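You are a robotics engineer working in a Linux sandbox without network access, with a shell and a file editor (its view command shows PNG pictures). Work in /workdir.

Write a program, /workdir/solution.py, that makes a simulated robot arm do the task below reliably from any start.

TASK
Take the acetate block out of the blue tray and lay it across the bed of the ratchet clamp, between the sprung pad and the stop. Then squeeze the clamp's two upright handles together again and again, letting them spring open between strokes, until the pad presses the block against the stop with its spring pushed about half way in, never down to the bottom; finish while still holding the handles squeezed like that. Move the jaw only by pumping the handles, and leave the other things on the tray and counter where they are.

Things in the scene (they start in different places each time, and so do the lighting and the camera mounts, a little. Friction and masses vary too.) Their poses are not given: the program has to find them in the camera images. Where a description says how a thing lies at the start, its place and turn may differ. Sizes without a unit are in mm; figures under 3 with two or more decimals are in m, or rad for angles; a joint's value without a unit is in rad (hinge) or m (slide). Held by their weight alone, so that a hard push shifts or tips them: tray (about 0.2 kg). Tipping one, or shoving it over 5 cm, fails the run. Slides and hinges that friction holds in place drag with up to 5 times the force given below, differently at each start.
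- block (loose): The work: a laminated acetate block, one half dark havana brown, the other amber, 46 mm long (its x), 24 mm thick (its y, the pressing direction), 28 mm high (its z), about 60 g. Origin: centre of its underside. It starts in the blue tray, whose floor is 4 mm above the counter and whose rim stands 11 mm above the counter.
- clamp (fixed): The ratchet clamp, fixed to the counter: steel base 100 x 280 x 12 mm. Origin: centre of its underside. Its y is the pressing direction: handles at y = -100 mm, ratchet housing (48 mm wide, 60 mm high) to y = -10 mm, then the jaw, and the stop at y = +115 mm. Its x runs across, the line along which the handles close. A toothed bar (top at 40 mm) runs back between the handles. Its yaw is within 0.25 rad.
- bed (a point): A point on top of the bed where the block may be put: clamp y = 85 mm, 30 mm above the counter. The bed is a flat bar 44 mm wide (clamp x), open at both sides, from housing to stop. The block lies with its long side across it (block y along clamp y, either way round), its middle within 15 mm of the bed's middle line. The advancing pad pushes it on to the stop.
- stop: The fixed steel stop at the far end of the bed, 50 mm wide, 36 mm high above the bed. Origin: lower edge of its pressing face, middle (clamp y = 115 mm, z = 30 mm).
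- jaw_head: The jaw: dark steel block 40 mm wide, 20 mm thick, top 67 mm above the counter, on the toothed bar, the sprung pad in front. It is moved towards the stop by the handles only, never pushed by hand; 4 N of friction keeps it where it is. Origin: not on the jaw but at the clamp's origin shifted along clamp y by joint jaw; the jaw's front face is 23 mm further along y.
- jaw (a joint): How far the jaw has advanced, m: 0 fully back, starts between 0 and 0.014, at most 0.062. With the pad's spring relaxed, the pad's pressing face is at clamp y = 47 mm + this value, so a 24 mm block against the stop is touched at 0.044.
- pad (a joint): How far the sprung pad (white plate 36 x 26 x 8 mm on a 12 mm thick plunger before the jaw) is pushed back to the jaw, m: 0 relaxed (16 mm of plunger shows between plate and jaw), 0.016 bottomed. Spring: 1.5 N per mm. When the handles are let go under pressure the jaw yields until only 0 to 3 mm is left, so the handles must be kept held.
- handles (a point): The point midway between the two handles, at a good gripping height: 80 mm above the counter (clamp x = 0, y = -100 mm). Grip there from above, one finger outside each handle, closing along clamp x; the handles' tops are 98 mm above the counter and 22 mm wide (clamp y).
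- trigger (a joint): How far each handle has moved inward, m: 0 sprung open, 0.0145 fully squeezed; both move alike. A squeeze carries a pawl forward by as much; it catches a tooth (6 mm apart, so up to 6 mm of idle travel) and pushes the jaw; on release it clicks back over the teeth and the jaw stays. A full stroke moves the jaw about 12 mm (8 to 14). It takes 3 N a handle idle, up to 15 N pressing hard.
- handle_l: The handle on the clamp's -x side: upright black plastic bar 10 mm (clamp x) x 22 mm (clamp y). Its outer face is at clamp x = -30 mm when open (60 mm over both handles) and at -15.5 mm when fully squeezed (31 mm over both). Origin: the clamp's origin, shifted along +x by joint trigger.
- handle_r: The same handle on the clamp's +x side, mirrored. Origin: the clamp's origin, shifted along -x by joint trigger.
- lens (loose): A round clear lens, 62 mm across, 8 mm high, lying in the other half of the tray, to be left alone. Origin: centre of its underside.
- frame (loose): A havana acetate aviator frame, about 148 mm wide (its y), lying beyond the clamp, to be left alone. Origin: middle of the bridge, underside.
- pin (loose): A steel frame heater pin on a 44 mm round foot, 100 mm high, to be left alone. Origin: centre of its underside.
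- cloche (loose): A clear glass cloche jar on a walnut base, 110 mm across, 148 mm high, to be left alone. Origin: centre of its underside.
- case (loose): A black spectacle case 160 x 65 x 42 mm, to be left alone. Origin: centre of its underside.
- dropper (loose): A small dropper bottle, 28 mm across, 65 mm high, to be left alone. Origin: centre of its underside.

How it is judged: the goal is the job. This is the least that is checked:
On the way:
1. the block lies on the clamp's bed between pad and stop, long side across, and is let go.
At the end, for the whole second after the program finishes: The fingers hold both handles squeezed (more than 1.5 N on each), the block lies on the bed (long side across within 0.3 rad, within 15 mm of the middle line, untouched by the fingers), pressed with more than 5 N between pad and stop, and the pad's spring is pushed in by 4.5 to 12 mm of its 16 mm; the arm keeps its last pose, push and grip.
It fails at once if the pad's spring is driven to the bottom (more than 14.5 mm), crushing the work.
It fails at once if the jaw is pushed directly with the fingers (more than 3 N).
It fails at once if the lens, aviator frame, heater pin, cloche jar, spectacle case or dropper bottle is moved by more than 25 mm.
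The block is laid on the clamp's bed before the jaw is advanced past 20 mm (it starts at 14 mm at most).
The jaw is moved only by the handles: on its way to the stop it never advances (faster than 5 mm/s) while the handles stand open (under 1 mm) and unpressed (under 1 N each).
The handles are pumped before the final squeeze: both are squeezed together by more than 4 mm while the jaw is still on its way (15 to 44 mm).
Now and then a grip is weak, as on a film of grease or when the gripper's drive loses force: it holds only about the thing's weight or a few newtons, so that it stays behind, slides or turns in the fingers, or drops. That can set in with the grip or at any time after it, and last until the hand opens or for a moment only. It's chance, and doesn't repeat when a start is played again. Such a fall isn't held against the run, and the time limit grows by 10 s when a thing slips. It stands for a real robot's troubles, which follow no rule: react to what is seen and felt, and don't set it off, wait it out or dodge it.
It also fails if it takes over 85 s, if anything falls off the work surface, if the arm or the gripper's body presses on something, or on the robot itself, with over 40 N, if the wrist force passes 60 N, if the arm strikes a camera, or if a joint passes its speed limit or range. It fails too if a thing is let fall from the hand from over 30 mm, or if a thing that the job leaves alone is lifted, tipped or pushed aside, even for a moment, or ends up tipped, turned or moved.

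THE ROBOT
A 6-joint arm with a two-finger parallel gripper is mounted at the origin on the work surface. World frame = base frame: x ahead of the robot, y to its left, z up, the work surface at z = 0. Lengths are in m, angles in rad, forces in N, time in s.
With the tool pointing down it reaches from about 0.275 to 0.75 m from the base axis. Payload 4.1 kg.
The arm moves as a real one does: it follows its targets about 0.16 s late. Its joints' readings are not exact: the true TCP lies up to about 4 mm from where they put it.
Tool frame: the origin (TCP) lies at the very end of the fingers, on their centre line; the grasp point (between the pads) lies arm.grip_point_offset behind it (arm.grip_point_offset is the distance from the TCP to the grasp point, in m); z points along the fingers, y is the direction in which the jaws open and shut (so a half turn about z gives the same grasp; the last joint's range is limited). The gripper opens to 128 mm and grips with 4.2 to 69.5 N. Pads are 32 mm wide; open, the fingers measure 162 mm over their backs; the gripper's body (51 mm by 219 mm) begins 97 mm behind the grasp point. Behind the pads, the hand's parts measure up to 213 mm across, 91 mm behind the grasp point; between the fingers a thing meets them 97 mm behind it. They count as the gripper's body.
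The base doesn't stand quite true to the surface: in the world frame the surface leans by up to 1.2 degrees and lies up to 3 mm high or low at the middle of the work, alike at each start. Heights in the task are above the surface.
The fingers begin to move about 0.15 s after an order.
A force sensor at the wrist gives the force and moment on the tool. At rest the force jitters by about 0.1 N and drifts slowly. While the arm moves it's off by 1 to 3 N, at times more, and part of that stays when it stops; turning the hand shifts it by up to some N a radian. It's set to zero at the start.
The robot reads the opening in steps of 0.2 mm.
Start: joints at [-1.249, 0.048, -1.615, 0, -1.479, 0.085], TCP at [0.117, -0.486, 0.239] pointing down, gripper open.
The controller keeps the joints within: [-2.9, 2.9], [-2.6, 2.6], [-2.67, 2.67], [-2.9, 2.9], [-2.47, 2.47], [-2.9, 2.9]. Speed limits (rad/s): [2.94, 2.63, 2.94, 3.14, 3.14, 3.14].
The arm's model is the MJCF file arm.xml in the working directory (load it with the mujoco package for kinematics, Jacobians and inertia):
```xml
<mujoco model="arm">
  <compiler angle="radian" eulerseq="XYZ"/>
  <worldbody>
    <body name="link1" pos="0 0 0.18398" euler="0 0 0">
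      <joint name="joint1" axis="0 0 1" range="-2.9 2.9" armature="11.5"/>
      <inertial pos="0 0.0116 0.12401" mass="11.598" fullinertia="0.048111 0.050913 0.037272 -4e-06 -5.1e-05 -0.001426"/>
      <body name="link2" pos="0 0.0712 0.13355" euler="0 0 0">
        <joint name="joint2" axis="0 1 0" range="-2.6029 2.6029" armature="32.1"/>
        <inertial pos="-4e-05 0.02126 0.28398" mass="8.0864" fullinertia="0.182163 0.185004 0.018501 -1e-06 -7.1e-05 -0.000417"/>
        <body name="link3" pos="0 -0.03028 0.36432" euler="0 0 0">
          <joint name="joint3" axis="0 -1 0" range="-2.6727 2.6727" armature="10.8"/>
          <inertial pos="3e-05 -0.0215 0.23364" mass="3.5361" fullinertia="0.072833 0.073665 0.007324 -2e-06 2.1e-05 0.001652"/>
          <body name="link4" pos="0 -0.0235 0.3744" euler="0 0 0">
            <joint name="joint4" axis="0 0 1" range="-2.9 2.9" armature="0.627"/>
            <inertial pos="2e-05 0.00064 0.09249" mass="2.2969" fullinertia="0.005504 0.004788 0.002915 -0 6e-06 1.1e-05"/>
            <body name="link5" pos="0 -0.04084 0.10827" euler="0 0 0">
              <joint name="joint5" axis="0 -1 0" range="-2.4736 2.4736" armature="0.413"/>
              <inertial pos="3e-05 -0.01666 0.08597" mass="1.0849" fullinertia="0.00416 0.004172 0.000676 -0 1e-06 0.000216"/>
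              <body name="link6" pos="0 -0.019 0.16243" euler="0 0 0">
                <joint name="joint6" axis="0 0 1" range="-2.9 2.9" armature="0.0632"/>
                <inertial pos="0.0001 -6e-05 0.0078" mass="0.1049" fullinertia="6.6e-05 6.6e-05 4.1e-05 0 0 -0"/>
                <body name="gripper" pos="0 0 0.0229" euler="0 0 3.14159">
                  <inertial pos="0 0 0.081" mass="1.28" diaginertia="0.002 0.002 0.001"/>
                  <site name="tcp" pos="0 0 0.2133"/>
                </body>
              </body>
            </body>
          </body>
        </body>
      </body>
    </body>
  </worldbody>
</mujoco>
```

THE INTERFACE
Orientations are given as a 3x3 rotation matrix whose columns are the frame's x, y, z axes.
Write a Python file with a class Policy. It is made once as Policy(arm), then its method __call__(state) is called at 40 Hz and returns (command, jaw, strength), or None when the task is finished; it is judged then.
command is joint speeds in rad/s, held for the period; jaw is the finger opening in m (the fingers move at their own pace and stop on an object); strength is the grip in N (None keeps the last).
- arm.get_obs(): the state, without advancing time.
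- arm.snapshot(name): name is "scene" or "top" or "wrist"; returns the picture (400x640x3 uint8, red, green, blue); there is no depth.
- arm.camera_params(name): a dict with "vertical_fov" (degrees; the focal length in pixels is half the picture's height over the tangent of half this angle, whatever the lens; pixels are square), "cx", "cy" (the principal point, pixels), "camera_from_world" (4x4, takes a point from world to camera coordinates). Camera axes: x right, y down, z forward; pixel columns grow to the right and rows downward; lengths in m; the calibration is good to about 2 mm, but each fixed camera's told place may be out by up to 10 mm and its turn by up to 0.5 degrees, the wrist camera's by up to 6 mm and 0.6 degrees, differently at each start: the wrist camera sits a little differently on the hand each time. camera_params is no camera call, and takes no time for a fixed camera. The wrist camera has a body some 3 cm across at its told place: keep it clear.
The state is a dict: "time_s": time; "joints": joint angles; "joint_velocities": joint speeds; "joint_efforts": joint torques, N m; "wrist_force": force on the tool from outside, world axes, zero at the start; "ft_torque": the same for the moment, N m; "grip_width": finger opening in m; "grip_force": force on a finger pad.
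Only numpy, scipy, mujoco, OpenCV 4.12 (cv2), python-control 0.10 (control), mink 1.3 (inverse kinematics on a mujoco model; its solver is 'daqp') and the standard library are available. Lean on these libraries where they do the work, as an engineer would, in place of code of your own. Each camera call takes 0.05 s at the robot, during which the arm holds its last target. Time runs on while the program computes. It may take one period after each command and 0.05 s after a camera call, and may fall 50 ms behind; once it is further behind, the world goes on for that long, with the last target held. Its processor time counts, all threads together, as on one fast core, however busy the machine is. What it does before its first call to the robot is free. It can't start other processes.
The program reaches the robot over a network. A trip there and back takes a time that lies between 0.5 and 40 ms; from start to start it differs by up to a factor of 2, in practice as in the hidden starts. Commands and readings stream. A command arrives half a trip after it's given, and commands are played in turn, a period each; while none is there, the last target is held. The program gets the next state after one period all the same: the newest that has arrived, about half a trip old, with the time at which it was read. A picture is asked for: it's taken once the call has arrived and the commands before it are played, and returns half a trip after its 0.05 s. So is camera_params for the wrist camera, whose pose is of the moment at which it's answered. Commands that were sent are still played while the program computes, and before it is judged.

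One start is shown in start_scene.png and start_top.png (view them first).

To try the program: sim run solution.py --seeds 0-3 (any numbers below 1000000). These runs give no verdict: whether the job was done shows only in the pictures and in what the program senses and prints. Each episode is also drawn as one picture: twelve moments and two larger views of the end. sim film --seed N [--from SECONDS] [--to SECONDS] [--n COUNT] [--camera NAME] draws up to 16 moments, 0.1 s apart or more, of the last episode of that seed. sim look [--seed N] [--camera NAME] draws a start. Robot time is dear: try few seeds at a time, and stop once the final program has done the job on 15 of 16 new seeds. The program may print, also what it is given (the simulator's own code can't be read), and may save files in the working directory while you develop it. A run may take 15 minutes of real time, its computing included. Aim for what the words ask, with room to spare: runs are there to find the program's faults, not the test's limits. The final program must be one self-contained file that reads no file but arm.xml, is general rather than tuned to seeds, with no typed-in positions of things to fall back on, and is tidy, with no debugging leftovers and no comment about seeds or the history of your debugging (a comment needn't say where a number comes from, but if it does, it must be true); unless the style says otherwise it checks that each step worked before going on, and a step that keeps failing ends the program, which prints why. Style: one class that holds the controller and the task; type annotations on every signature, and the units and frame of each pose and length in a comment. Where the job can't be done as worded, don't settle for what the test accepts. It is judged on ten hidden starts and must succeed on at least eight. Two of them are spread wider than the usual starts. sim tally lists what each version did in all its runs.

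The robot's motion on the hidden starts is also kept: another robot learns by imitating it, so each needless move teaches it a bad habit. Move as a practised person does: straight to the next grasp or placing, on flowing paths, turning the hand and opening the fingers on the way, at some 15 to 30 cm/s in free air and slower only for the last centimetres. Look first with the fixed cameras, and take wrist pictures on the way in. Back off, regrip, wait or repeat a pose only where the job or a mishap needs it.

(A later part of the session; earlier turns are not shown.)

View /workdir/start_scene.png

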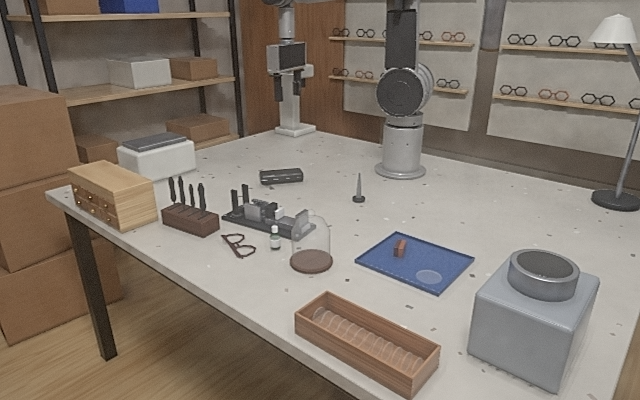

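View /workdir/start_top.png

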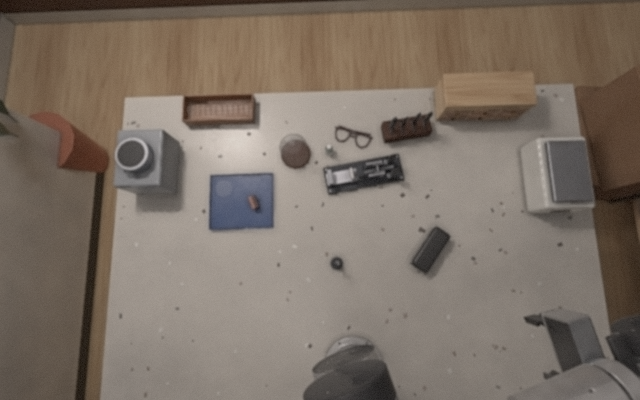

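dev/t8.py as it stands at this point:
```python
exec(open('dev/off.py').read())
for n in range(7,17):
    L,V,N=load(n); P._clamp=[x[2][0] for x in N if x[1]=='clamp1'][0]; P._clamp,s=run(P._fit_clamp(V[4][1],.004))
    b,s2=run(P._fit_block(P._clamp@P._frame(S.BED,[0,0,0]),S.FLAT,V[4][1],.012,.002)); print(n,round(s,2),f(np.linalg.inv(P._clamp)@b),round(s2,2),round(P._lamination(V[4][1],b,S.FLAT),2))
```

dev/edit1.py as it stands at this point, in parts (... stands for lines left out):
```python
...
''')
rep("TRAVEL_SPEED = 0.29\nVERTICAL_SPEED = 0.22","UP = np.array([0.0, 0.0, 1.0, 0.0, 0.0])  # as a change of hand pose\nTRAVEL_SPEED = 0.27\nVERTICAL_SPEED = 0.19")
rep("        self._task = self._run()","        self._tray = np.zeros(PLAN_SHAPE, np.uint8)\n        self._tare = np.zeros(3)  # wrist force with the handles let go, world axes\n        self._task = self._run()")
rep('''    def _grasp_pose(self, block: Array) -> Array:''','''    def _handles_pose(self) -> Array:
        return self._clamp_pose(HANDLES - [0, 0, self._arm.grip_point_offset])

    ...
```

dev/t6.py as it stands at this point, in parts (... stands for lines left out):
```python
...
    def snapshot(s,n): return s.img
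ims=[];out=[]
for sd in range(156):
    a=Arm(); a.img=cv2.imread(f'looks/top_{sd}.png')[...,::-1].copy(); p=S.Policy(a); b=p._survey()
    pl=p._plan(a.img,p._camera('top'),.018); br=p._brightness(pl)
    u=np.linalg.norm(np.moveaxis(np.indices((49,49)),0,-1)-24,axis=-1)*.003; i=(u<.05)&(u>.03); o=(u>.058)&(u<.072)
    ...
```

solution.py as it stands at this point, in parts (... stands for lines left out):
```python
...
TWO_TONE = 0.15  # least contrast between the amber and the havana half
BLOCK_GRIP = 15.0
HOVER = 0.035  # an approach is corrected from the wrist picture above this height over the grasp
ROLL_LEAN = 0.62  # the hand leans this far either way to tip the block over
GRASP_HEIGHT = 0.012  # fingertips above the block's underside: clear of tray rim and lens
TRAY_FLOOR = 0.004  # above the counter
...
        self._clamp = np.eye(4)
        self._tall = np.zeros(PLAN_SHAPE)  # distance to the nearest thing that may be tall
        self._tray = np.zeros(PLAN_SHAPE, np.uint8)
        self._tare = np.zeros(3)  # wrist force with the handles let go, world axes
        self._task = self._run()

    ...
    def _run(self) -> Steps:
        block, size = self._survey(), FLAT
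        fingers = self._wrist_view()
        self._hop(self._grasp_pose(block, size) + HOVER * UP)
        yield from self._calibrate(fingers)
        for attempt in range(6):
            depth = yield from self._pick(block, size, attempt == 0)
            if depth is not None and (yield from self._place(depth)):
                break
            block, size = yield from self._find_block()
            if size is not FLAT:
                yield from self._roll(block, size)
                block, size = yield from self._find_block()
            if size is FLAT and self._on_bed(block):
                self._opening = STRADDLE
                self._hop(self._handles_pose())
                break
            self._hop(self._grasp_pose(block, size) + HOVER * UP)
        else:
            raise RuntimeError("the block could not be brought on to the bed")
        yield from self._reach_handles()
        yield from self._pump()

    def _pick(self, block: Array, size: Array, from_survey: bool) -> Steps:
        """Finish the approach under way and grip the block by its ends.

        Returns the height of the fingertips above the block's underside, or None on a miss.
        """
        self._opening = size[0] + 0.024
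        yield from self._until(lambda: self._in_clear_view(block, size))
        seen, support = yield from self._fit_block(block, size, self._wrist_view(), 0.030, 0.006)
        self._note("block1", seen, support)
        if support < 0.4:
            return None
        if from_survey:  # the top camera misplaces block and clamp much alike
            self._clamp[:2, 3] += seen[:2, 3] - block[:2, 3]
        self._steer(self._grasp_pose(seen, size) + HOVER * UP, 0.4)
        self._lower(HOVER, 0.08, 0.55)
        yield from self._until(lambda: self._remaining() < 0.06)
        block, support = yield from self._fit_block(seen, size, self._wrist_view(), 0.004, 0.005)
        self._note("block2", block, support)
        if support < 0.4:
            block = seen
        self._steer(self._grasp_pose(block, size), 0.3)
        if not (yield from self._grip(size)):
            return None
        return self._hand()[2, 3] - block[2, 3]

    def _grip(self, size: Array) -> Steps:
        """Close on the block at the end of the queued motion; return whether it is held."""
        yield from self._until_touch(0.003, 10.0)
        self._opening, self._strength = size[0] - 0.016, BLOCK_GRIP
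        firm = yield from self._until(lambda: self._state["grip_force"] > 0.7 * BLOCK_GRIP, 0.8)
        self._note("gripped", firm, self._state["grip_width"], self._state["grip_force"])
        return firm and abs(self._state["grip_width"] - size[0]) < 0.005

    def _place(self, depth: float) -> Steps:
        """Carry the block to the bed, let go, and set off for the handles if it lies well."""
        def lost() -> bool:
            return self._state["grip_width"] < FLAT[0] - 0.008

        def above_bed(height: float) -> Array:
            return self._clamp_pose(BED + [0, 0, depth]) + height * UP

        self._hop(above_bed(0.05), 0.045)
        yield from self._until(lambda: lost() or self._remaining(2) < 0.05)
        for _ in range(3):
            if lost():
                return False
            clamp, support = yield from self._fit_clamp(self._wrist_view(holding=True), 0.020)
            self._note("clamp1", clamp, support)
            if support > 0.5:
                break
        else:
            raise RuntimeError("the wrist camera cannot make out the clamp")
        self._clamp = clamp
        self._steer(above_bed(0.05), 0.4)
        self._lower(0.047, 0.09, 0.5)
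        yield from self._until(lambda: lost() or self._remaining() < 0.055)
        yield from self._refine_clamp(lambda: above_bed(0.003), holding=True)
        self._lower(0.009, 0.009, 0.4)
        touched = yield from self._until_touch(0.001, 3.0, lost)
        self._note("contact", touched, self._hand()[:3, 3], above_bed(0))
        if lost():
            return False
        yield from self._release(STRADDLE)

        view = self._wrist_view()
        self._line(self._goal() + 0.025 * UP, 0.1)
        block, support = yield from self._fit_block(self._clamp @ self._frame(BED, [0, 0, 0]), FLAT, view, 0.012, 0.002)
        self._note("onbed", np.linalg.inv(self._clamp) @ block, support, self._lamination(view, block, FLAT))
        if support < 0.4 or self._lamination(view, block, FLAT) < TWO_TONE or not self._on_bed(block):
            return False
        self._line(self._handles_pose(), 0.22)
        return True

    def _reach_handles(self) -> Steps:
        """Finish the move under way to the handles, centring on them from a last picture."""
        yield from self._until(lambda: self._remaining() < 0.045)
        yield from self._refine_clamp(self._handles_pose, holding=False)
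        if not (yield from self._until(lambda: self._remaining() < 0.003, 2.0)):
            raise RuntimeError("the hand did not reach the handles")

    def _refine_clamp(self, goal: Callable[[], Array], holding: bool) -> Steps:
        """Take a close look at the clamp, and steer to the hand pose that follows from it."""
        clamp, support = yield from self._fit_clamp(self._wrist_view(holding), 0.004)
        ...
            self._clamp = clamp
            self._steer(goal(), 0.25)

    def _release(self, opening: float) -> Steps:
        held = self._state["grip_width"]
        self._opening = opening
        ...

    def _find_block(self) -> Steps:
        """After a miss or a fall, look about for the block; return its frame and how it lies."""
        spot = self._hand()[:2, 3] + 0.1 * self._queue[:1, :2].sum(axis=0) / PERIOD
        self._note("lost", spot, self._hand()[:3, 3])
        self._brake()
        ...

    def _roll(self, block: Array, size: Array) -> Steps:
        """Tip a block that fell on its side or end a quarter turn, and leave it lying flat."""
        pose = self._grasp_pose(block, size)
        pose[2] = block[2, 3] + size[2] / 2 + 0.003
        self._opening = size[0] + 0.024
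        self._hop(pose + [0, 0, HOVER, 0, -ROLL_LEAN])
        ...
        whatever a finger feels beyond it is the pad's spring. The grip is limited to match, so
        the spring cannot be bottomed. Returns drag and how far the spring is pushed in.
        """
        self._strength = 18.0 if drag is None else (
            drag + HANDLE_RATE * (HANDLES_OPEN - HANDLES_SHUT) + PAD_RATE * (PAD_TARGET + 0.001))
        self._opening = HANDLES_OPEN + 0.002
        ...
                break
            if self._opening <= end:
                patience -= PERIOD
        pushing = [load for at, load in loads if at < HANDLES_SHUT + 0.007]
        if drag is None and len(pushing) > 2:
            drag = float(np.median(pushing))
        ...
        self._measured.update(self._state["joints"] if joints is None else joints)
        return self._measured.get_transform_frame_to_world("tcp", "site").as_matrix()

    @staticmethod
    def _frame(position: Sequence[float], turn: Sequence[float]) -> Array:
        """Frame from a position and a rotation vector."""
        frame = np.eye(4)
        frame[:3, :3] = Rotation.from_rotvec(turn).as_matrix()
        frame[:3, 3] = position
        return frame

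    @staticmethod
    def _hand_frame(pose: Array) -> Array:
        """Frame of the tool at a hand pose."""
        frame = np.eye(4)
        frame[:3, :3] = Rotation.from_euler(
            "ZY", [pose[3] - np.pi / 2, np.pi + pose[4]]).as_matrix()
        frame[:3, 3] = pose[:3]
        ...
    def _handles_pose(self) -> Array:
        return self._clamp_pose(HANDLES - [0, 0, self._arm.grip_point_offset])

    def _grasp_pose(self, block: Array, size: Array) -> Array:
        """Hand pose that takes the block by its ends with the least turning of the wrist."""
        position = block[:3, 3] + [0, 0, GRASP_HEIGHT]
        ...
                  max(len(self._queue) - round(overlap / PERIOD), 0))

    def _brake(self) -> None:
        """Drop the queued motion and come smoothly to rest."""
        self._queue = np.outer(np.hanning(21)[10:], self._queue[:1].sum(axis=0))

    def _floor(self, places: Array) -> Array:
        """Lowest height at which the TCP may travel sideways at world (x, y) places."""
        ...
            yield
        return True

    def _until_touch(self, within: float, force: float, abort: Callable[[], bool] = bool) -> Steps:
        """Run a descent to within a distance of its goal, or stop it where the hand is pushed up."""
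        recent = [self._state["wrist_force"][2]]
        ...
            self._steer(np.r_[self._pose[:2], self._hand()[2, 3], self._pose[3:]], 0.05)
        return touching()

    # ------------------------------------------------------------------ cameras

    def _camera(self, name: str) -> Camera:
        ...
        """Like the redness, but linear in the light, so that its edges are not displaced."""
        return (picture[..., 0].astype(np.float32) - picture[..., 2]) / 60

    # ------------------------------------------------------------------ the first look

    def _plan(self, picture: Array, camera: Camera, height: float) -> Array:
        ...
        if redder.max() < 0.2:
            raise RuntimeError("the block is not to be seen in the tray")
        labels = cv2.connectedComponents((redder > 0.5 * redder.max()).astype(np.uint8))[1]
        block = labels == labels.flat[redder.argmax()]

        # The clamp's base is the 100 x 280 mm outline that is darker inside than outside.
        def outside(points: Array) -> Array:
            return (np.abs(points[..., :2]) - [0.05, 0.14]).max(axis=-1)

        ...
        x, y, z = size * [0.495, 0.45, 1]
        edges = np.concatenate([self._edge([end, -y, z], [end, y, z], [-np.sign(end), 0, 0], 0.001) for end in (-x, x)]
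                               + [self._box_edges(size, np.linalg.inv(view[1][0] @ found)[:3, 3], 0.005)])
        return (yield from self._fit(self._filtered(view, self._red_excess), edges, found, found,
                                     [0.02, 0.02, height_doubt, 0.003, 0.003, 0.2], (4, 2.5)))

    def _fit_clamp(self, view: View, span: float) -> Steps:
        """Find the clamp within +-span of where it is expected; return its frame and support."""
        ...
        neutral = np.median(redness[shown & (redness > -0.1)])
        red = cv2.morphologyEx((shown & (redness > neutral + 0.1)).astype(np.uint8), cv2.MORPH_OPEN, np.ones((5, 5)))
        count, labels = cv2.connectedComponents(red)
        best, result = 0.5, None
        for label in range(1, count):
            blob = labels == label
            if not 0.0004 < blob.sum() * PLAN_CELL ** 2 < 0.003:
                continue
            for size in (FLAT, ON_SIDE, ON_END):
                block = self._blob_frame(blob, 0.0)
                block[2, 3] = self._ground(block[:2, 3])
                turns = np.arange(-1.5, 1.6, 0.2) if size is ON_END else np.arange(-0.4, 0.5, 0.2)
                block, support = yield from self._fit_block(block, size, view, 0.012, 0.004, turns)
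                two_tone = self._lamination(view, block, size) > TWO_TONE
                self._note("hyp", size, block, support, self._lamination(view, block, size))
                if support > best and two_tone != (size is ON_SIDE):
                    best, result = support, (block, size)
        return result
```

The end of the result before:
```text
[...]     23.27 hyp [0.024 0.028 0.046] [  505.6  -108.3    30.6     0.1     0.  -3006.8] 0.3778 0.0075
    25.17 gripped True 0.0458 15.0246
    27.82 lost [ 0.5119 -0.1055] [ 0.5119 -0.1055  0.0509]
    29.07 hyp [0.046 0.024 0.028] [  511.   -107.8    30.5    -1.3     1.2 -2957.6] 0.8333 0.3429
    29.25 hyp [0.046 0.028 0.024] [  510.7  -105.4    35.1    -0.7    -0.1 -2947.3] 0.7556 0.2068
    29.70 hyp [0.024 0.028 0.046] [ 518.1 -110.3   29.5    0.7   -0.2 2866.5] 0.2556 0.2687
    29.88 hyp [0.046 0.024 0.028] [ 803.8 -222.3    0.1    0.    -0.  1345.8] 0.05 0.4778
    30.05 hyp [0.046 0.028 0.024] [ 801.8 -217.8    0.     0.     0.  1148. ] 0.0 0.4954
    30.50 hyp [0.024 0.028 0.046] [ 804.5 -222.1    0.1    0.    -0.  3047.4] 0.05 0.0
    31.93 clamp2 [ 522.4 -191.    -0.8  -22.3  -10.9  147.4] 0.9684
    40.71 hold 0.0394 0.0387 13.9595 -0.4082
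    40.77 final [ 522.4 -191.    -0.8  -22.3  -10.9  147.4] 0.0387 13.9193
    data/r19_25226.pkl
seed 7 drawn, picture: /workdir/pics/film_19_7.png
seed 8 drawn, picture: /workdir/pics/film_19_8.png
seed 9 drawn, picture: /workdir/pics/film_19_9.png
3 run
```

```bash
cd /workdir; python dev/plot.py data/r17_*; cp m2.png m3.png; python dev/plot.py data/r19_*; sim film --seed 9 --from 11.5 --to 14.2 --n 9 --camera wrist;  sim film --seed 9 --from 11.5 --to 14.2 --n 6 --camera scene
```

View /workdir/m3.png

View /workdir/m1.png

```text
picture: /workdir/pics/part_3_9.png
picture: /workdir/pics/part_4_9.png
```

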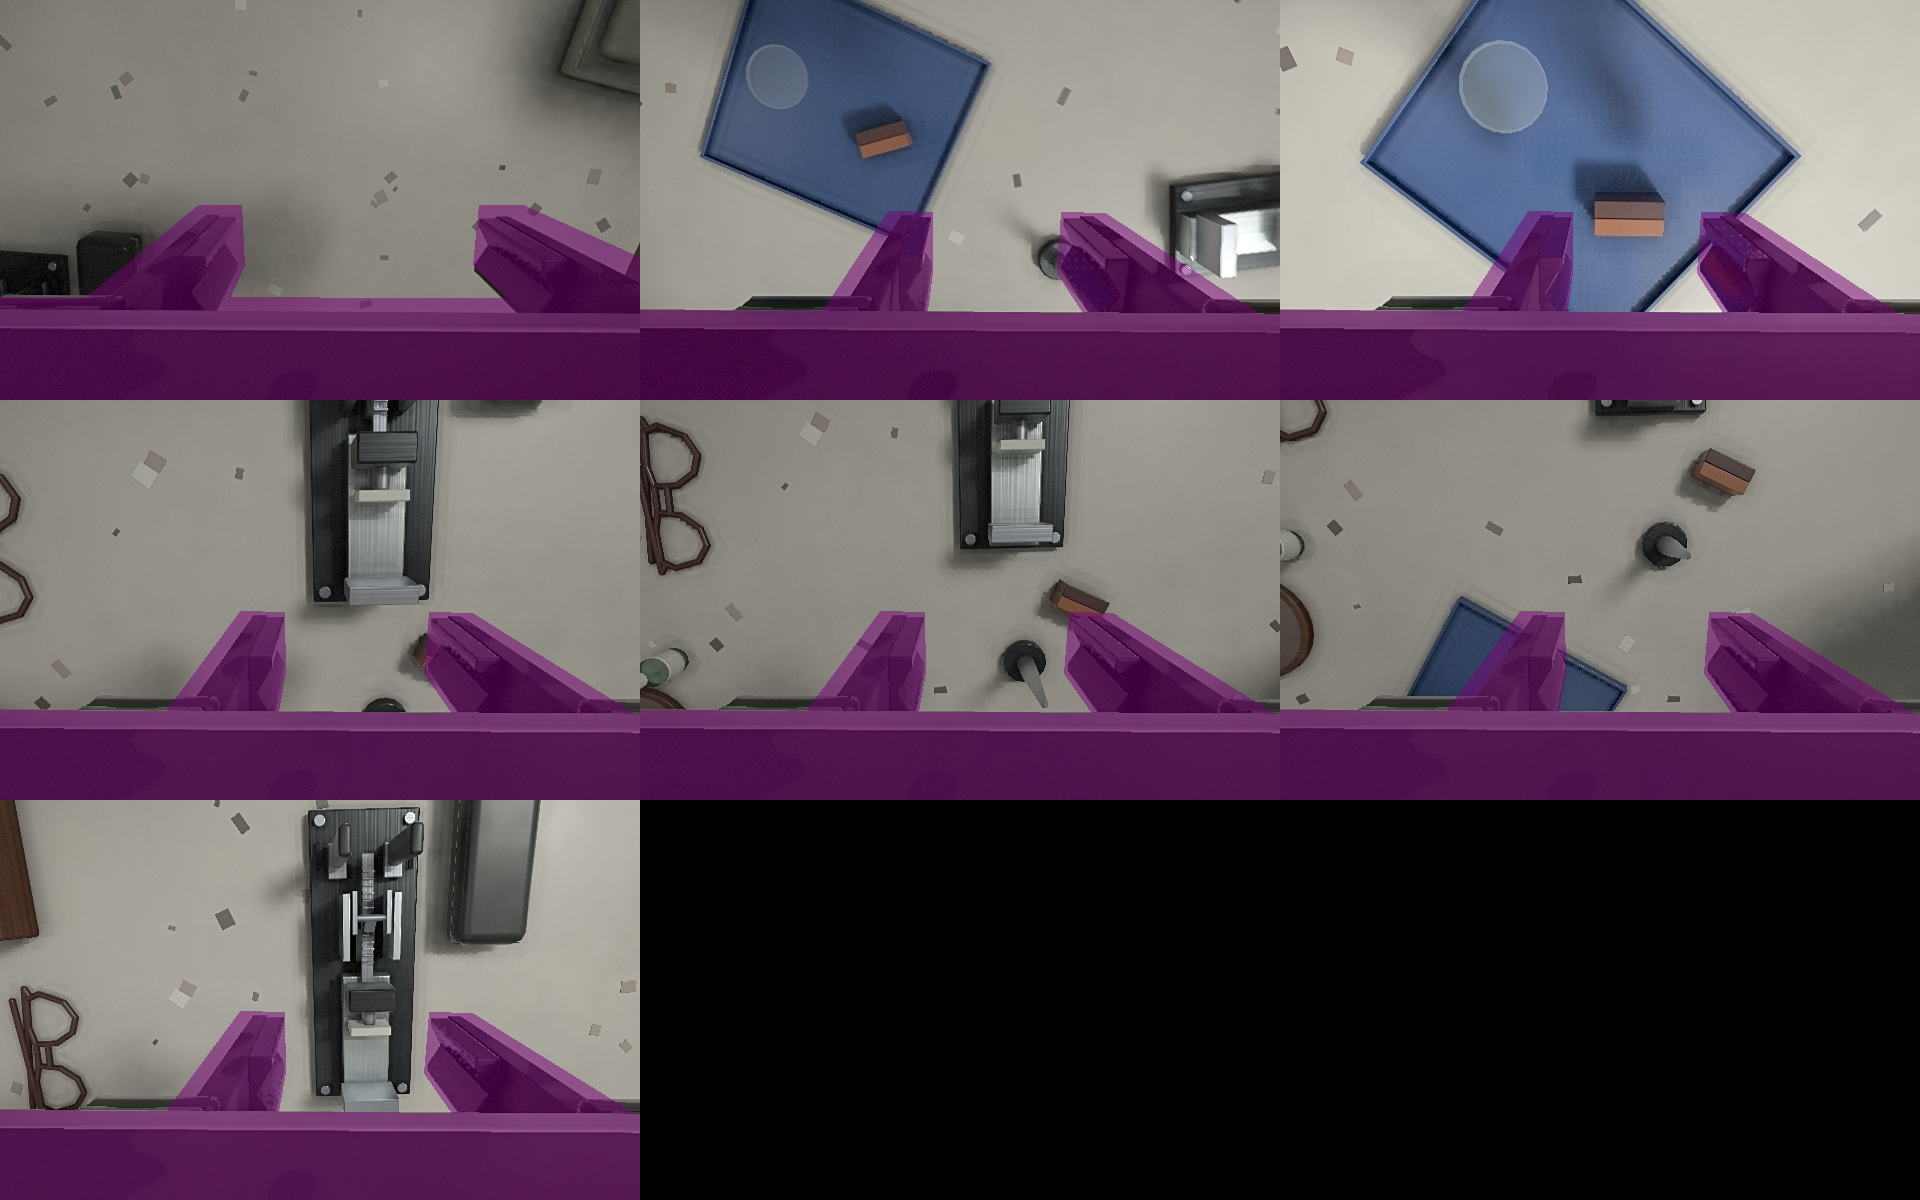

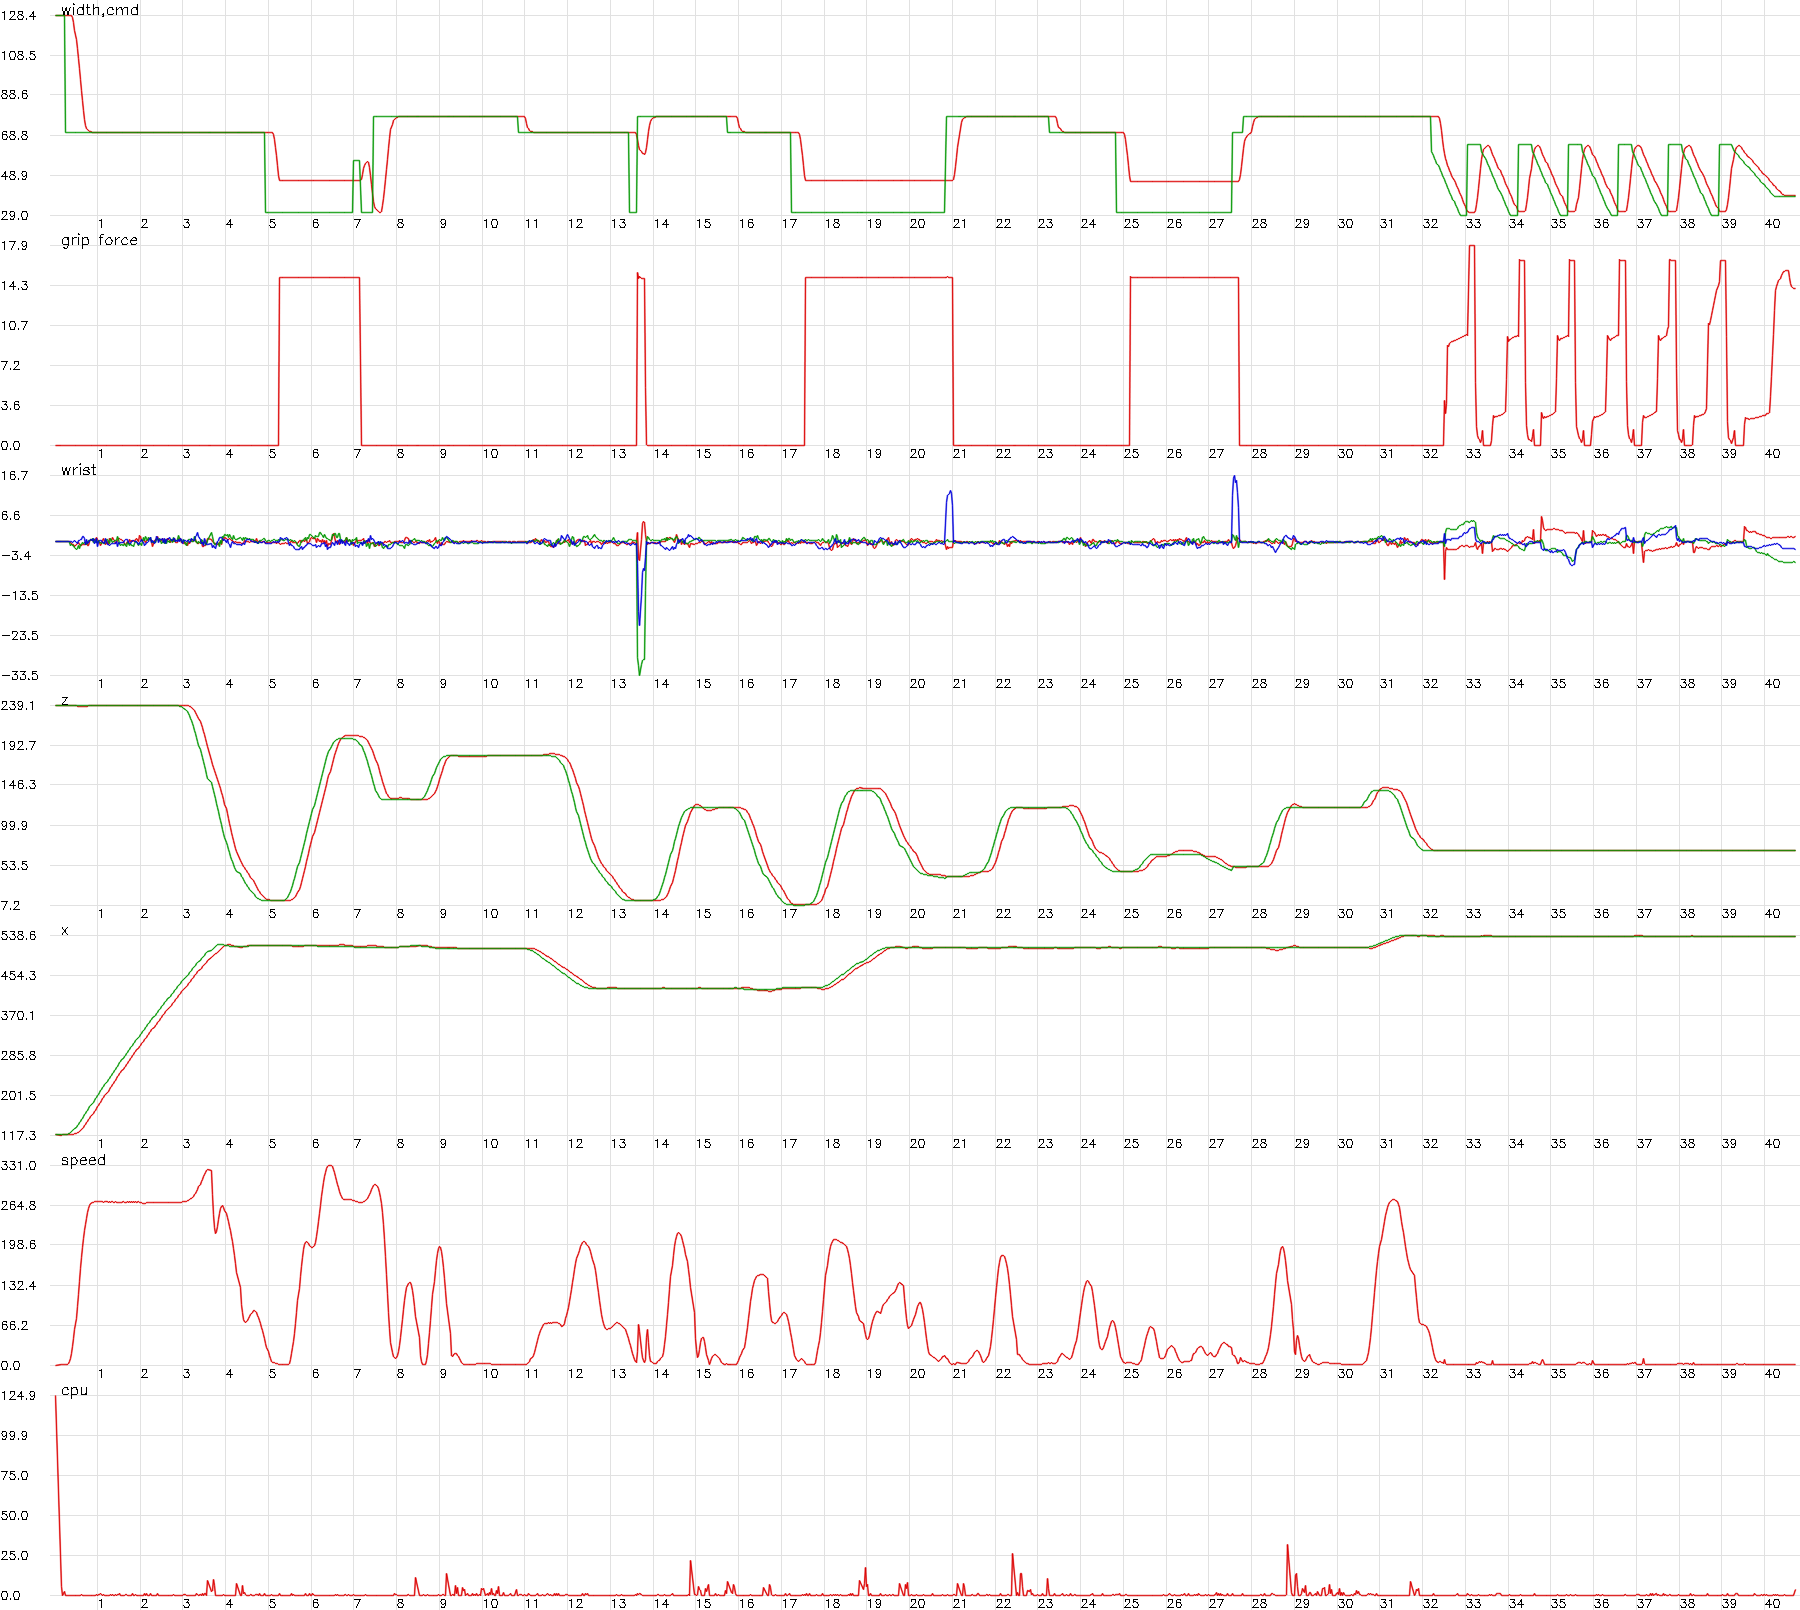

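```bash
cd /workdir; cat > dev/edit5.py <<'E'
exec(open('dev/ed.py').read())
between("        for attempt in range(6):","    def _reach_handles",'''        for attempt in range(6):
            depth = yield from self._pick(block, size, attempt == 0)
            if depth is not None and (yield from self._place(depth)):
                break
            block, size = yield from self._find_block()
            if size is ON_END or (size is ON_SIDE and self._on_bed(block)):
                yield from self._roll(block, size)
                block, size = yield from self._find_block()
            if size is FLAT and self._on_bed(block):
                self._hop(self._handles_pose())
                break
            self._hop(self._grasp_pose(block) + HOVER * UP)
        else:
            raise RuntimeError("the block could not be laid on the bed")
        yield from self._reach_handles()
        yield from self._pump()

    def _pick(self, block: Array, size: Array, first: bool) -> Steps:
        """Finish the approach under way and grip the block (a frame) by its ends.

        Returns the height of the fingertips above the block's underside, or None on a miss.
        A fallen block may lie close to other things, so it is neared more carefully.
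        """
        self._opening = size[0] + (0.024 if first else 0.016)
        yield from self._until(lambda: self._in_clear_view(block, size))
        seen, support = yield from self._fit_block(block, size, self._wrist_view(), 0.03 if first else 0.008, 0.006)
        self._note("block1", seen, support, seen[:2, 3] - block[:2, 3])
        if support < 0.4:
            return None
        if first:  # the top camera misplaces block and clamp much alike
            self._clamp[:2, 3] += seen[:2, 3] - block[:2, 3]
        self._steer(self._grasp_pose(seen) + HOVER * UP, 0.4)
        self._lower(HOVER, 0.08 if first else 0.025, 0.55)
        yield from self._until(lambda: self._remaining() < 0.06)
        block, support = yield from self._fit_block(seen, size, self._wrist_view(), 0.004, 0.005)
        self._note("block2", block, support)
        if support < 0.4:
            block = seen
        self._steer(self._grasp_pose(block), 0.3)
        if not (yield from self._grip(size)):
            return None
        return self._hand()[2, 3] - block[2, 3]

    def _grip(self, size: Array) -> Steps:
        """Close on the block at the end of the queued descent; return whether it is held."""
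        yield from self._until_touch(0.003, 6.0)
        self._opening, self._strength = size[0] - 0.016, BLOCK_GRIP
        held = yield from self._until(lambda: self._state["grip_force"] > 0.7 * BLOCK_GRIP
                                      and abs(self._state["grip_width"] - size[0]) < 0.003, 0.9)
        self._note("gripped", held, self._state["grip_width"], self._state["grip_force"])
        self._opening = size[0] - 0.004  # if the block slips out, the fingers close no further
        return held

    def _place(self, depth: float) -> Steps:
        """Lay the held block on the bed; if it lies well, set off for the handles and say so."""
        for _ in self._carry(depth):
            if self._state["grip_width"] < self._opening + 0.001:
                return False
            yield
        yield from self._release(STRADDLE)
        view = self._wrist_view()
        self._line(self._goal() + 0.025 * UP, 0.1)
        block, support = yield from self._fit_block(self._clamp @ self._frame(BED), FLAT, view, 0.012, 0.002)
        self._note("onbed", np.linalg.inv(self._clamp) @ block, support, self._lamination(view, block, FLAT))
        if support < 0.4 or not self._on_bed(block) or self._lamination(view, block, FLAT) < TWO_TONE:
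            return False
        self._line(self._handles_pose(), 0.22)
        return True

    def _carry(self, depth: float) -> Steps:
        """Bring the block, whose underside is depth below the fingertips, down on to the bed."""
        def above_bed(height: float) -> Array:
            return self._clamp_pose(BED + [0, 0, depth + height])

        self._hop(above_bed(0.05), 0.045)
        yield from self._until(lambda: self._remaining(2) < 0.05)
        for _ in range(3):
            if (yield from self._refine_clamp(lambda: above_bed(0.05), 0.02, holding=True)):
                break
        else:
            raise RuntimeError("the wrist camera cannot make out the clamp")
        self._lower(0.047, 0.09, 0.5)
        yield from self._until(lambda: self._remaining() < 0.055)
        yield from self._refine_clamp(lambda: above_bed(0.003), 0.004, holding=True)
        self._lower(0.009, 0.009, 0.4)
        touched = yield from self._until_touch(0.001, 3.0)
        self._note("contact", touched, self._hand()[:3, 3], above_bed(0))

''')
rep("self._refine_clamp(self._handles_pose, holding=False)","self._refine_clamp(self._handles_pose, 0.006, holding=False)")
between("    def _refine_clamp","    def _release",'''    def _refine_clamp(self, goal: Callable[[], Array], span: float, holding: bool) -> Steps:
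        """Look at the clamp and steer to the hand pose that follows; return whether it was seen."""
        clamp, support = yield from self._fit_clamp(self._wrist_view(holding), span)
        self._note("clamp1" if span > 0.01 else "clamp2", clamp, support, clamp[:2, 3] - self._clamp[:2, 3])
        if support < 0.5:
            return False
        self._clamp = clamp
        self._steer(goal(), 0.4 if span > 0.01 else 0.25)
        return True

''')
between("        spot = self._hand()[:2, 3] +","    def _roll",'''        spot = self._hand()[:3, 3]
        self._note("lost", spot)
        self._brake()
        self._opening = STRADDLE
        yield from self._until(lambda: len(self._queue) == 0 and self._state["grip_width"] > 0.06, 1.5)
        yaw = self._goal()[3]
        camera_side = self._hand_frame(self._goal() * [1, 1, 1, 1, 0])[:2, 0]
        looks = [(-0.06, CLEAR_TALL), (-0.18, CLEAR_TALL), (0.08, CLEAR_TALL)]
        for shift, height in [(0.0, CLEAR_LOW), *looks] if spot[2] < CLEAR_LOW else looks:
            place = spot[:2] + shift * camera_side
            self._hop(np.r_[place, max(height, self._floor(place)), yaw, 0.0])
            yield from self._until(lambda: self._remaining() < 0.006 and len(self._queue) == 0)
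            found = yield from self._recognise_block(self._wrist_view())
            if found:
                return found
        raise RuntimeError("the block is nowhere to be seen")

''')
between("        pose = self._grasp_pose(block, size)\n","    def _pump",'''        pose = self._grasp_pose(block)
        pose[2] = block[2, 3] + size[2] / 2 + 0.003
        self._opening = size[0] + 0.02
        self._hop(pose + [0, 0, HOVER, 0, ROLL_LEANS[0]])
        self._lower(HOVER, 0.03, 0.4)
        if (yield from self._grip(size)):
            self._line(self._goal() + 0.02 * UP, 0.1)
            self._line(self._goal() + [0, 0, 0, 0, ROLL_LEANS[1] - ROLL_LEANS[0]], 0.15, 0.3)
            self._lower(0.035, 0.025, 0.2)
            yield from self._until_touch(0.001, 3.0)
            yield from self._release(size[0] + 0.02)

''')
rep("ROLL_LEAN = 0.62  # the hand leans this far either way to tip the block over","ROLL_LEANS = (-0.68, 0.55)  # the hand's pitch as it takes a block to tip it, and as it lets go")
rep("def _grasp_pose(self, block: Array, size: Array)","def _grasp_pose(self, block: Array)")
rep("self._hop(self._grasp_pose(block, size) + HOVER * UP)\n        yield from self._calibrate","self._hop(self._grasp_pose(block) + HOVER * UP)\n        yield from self._calibrate")
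rep("def _frame(position: Sequence[float], turn: Sequence[float])","def _frame(position: Sequence[float], turn: Sequence[float] = (0, 0, 0))")
rep('''        """Drop the queued motion and come smoothly to rest."""
        self._queue = np.outer(np.hanning(21)[10:], self._queue[:1].sum(axis=0))
''','''        """Drop the queued motion and come to rest, going no lower than the hand now is."""
        self._queue = np.outer(np.hanning(21)[10:], self._queue[:1].sum(axis=0))
        self._queue[:, 2] = np.maximum(self._queue[:, 2], 0.0)
        self._add(np.outer([1 / 3] * 3, max(self._hand()[2, 3] - self._pose[2], 0.0) * UP))
''')
between("    def _until_touch","    # ------------------------------------------------------------------ cameras",'''    def _until_touch(self, within: float, force: float) -> Steps:
        """Run a descent to within a distance of its goal, or stop it where the hand is pushed up."""
        upward = []

        def touching() -> bool:
            upward.append(self._state["wrist_force"][2])
            return upward[-1] - np.median(upward[-20:]) > force

        yield from self._until(lambda: touching() or self._remaining() < within, len(self._queue) * PERIOD + 0.6)
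        if touching():
            self._queue = self._queue[:0]
            self._brake()
        return touching()

''')
rep("self._strength = 18.0 if","self._strength = 15.0 if")
rep('''        pushing = [load for''','''        if drag is not None and width > HANDLES_SHUT + 0.001 and force > self._strength - 0.3:
            return drag, (force - HANDLE_RATE * (HANDLES_OPEN - width) - drag) / PAD_RATE  # stalled on the spring
        pushing = [load for''')
rep('''        return (yield from self._fit(self._filtered(view, self._red_excess), edges, found, found,
                                     [0.02, 0.02, height_doubt, 0.003, 0.003, 0.2], (4, 2.5)))
''','''        fits = []
        for channel in (self._red_excess, self._lack_of_blue):
            fits.append((yield from self._fit(self._filtered(view, channel), edges, found, found,
                                              [0.02, 0.02, height_doubt, 0.003, 0.003, 0.2], (4, 2.5))))
            if fits[-1][1] > 0.6:
                break
        return max(fits, key=lambda fit: fit[1])
''')
rep('''    # ------------------------------------------------------------------ the first look''','''    @staticmethod
    def _lack_of_blue(picture: Array) -> Array:
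        """Sets the block's dark half off from the pale counter, where the redness hardly does."""
        return picture[..., 2].astype(np.float32) / -100

    # ------------------------------------------------------------------ the first look''')
between("        best, result = 0.5, None",None,'''        for label in range(1, count):
            blob = labels == label
            guess = self._blob_frame(blob, 0.0)
            if not 0.0004 < blob.sum() * PLAN_CELL ** 2 < 0.003 or self._brown[self._cells(guess[:2, 3])]:
                continue
            guess[2, 3] = self._ground(guess[:2, 3])
            best, result = 0.5, None
            for size, turn in ((FLAT, 0.4), (ON_SIDE, 0.4), (ON_END, 1.6)):
                block, support = yield from self._fit_block(guess, size, view, 0.012, 0.004,
                                                            np.arange(-turn, turn + 0.1, 0.2))
                two_tone = self._lamination(view, block, size) > TWO_TONE
                self._note("hyp", size, block, support, self._lamination(view, block, size))
                if support > best and two_tone != (size is ON_SIDE):
                    best, result = support, (block, size)
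                if best > 0.75:
                    break
            if result:
                return result
        return None
''')
rep("        self._tare = np.zeros(3)","        self._brown = np.zeros(PLAN_SHAPE, np.uint8)  # other things of the block's colour\n        self._tare = np.zeros(3)")
rep("        block = labels == labels.flat[redder.argmax()]\n","""        block = labels == labels.flat[redder.argmax()]
        brown = ((redness > np.median(redness) + 0.1) & (tray == 0)).astype(np.uint8)
        self._brown = cv2.dilate(cv2.morphologyEx(brown, cv2.MORPH_OPEN, np.ones((7, 7))), np.ones((9, 9)))
""")
save()
E
python dev/edit5.py; cat > dev/t9.py <<'E'
exec(open('dev/t6.py').read().split('ims=[]')[0])
for n,sd,ids in((17,8,(3,4,5,6)),(18,7,(3,4,9,10)),(19,9,(3,4,5))):
    a=Arm(); a.img=cv2.imread(f'looks/top_{sd}.png')[...,::-1].copy(); p=S.Policy(a); p._survey(); L,V,N=load(n)
    p._note=lambda t,sz,b,s,l:print('   ',sz*1e3,f(b),round(s,2),round(l,2))
    for i in ids:
        if i<len(V): print(n,i,round(V[i][0],1)); r=run(p._recognise_block(V[i][1])); print('  ->',r and r[1]*1e3)
E
python dev/t9.py; python dev/t8.py
```

```text
17 3 8.0
  -> None
17 4 8.8
    [46. 24. 28.] [ 342.5   10.1   -1.8    0.    -0.3 2870.9] 0.67 0.32
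    [46. 28. 24.] [ 342.2    8.8   -0.    -0.2    0.1 2728.6] 0.48 0.35
    [24. 28. 46.] [ 352.4    5.3   -1.4    0.2    0.3 2687.1] 0.18 0.12
  -> [46. 24. 28.]
17 5 12.3
    [46. 24. 28.] [ 343.1   10.    -2.9   -0.1    0.2 2875.5] 0.76 0.33
  -> [46. 24. 28.]
17 6 15.6
    [46. 24. 28.] [ 743.7  -46.9   -0.2   -0.1    0.  1798.5] 0.21 0.13
    [46. 28. 24.] [ 745.6  -44.3   -1.3   -0.2    0.1 1793.5] 0.27 0.28
    [24. 28. 46.] [  747.2   -31.     -0.5    -0.      0.1 -2954.9] 0.24 0.0
  -> None
18 3 8.2
    [46. 24. 28.] [  555.3   133.5    -5.7     0.1    -0.  -2820.7] 0.87 0.01
    [46. 28. 24.] [  555.7   132.     -2.9     0.1    -0.  -2821.8] 0.81 0.01
  -> [46. 28. 24.]
18 4 13.2
    [46. 24. 28.] [  561.2   136.3    -6.2    -0.4     0.6 -2830.1] 0.85 0.01
    [46. 28. 24.] [  561.8   134.5    -3.      0.2     0.1 -2829.8] 0.82 0.01
  -> [46. 28. 24.]
18 9 18.8
    [46. 24. 28.] [ 596.3   56.4   24.9    0.5   -1.1 2924.1] 0.86 0.01
    [46. 28. 24.] [ 595.8   54.3   28.9    0.3   -0.  2920.2] 0.84 0.01
  -> [46. 28. 24.]
18 10 20.0
    [46. 24. 28.] [ 595.7   55.8   26.7    0.7   -0.7 2918.8] 0.83 0.01
    [46. 28. 24.] [ 595.3   53.8   30.5    0.5   -0.1 2916.8] 0.84 0.02
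  -> [46. 28. 24.]
19 3 8.5
  -> None
19 4 9.2
    [46. 24. 28.] [ 424.8  -47.    -4.9    0.2   -0.2 1779.6] 0.74 0.0
    [46. 28. 24.] [ 426.   -46.5   -2.6    0.3   -0.3 1780.2] 0.73 0.0
    [24. 28. 46.] [ 437.7  -57.4   -0.     0.1   -0.2 1769. ] 0.36 0.0
  -> [46. 28. 24.]
19 5 14.9
    [46. 24. 28.] [ 424.9  -45.5   -7.3   -0.1    0.9 1792.2] 0.88 0.0
    [46. 28. 24.] [ 427.1  -45.    -3.3   -0.4    0.3 1788.2] 0.83 0.0
  -> [46. 28. 24.]
7 1.0 [ 1.6 81.1 29.7 -0.1  0.9  8.5] 0.74 0.23
8 0.98 [-0.1 84.8 29.7  0.6  1.2 -5.7] 0.94 0.35
9 0.98 [ 0.8 84.7 29.4  0.5  1.  -3.8] 0.89 0.35
10 1.0 [ 1.9 83.5 31.4 -0.1  1.  11.3] 0.64 0.21
11 1.0 [ 0.1 84.2 29.8  0.6  1.   5.7] 0.96 0.32
12 0.96 [ 3.1 88.1 29.3 -0.1  0.1 -9.2] 0.81 0.31
13 0.98 [ 0.1 86.2 29.5  0.6  0.6 -1.5] 0.92 0.35
14 0.98 [ 0.8 86.1 29.8  0.4  1.1 -2.4] 0.81 0.34
15 0.98 [ 0.3 85.3 28.3  0.1  1.2 -4.7] 0.79 0.31
16 0.66 [-0.8 85.1 30.4  0.5  0.8 10. ] 0.79 0.23
```

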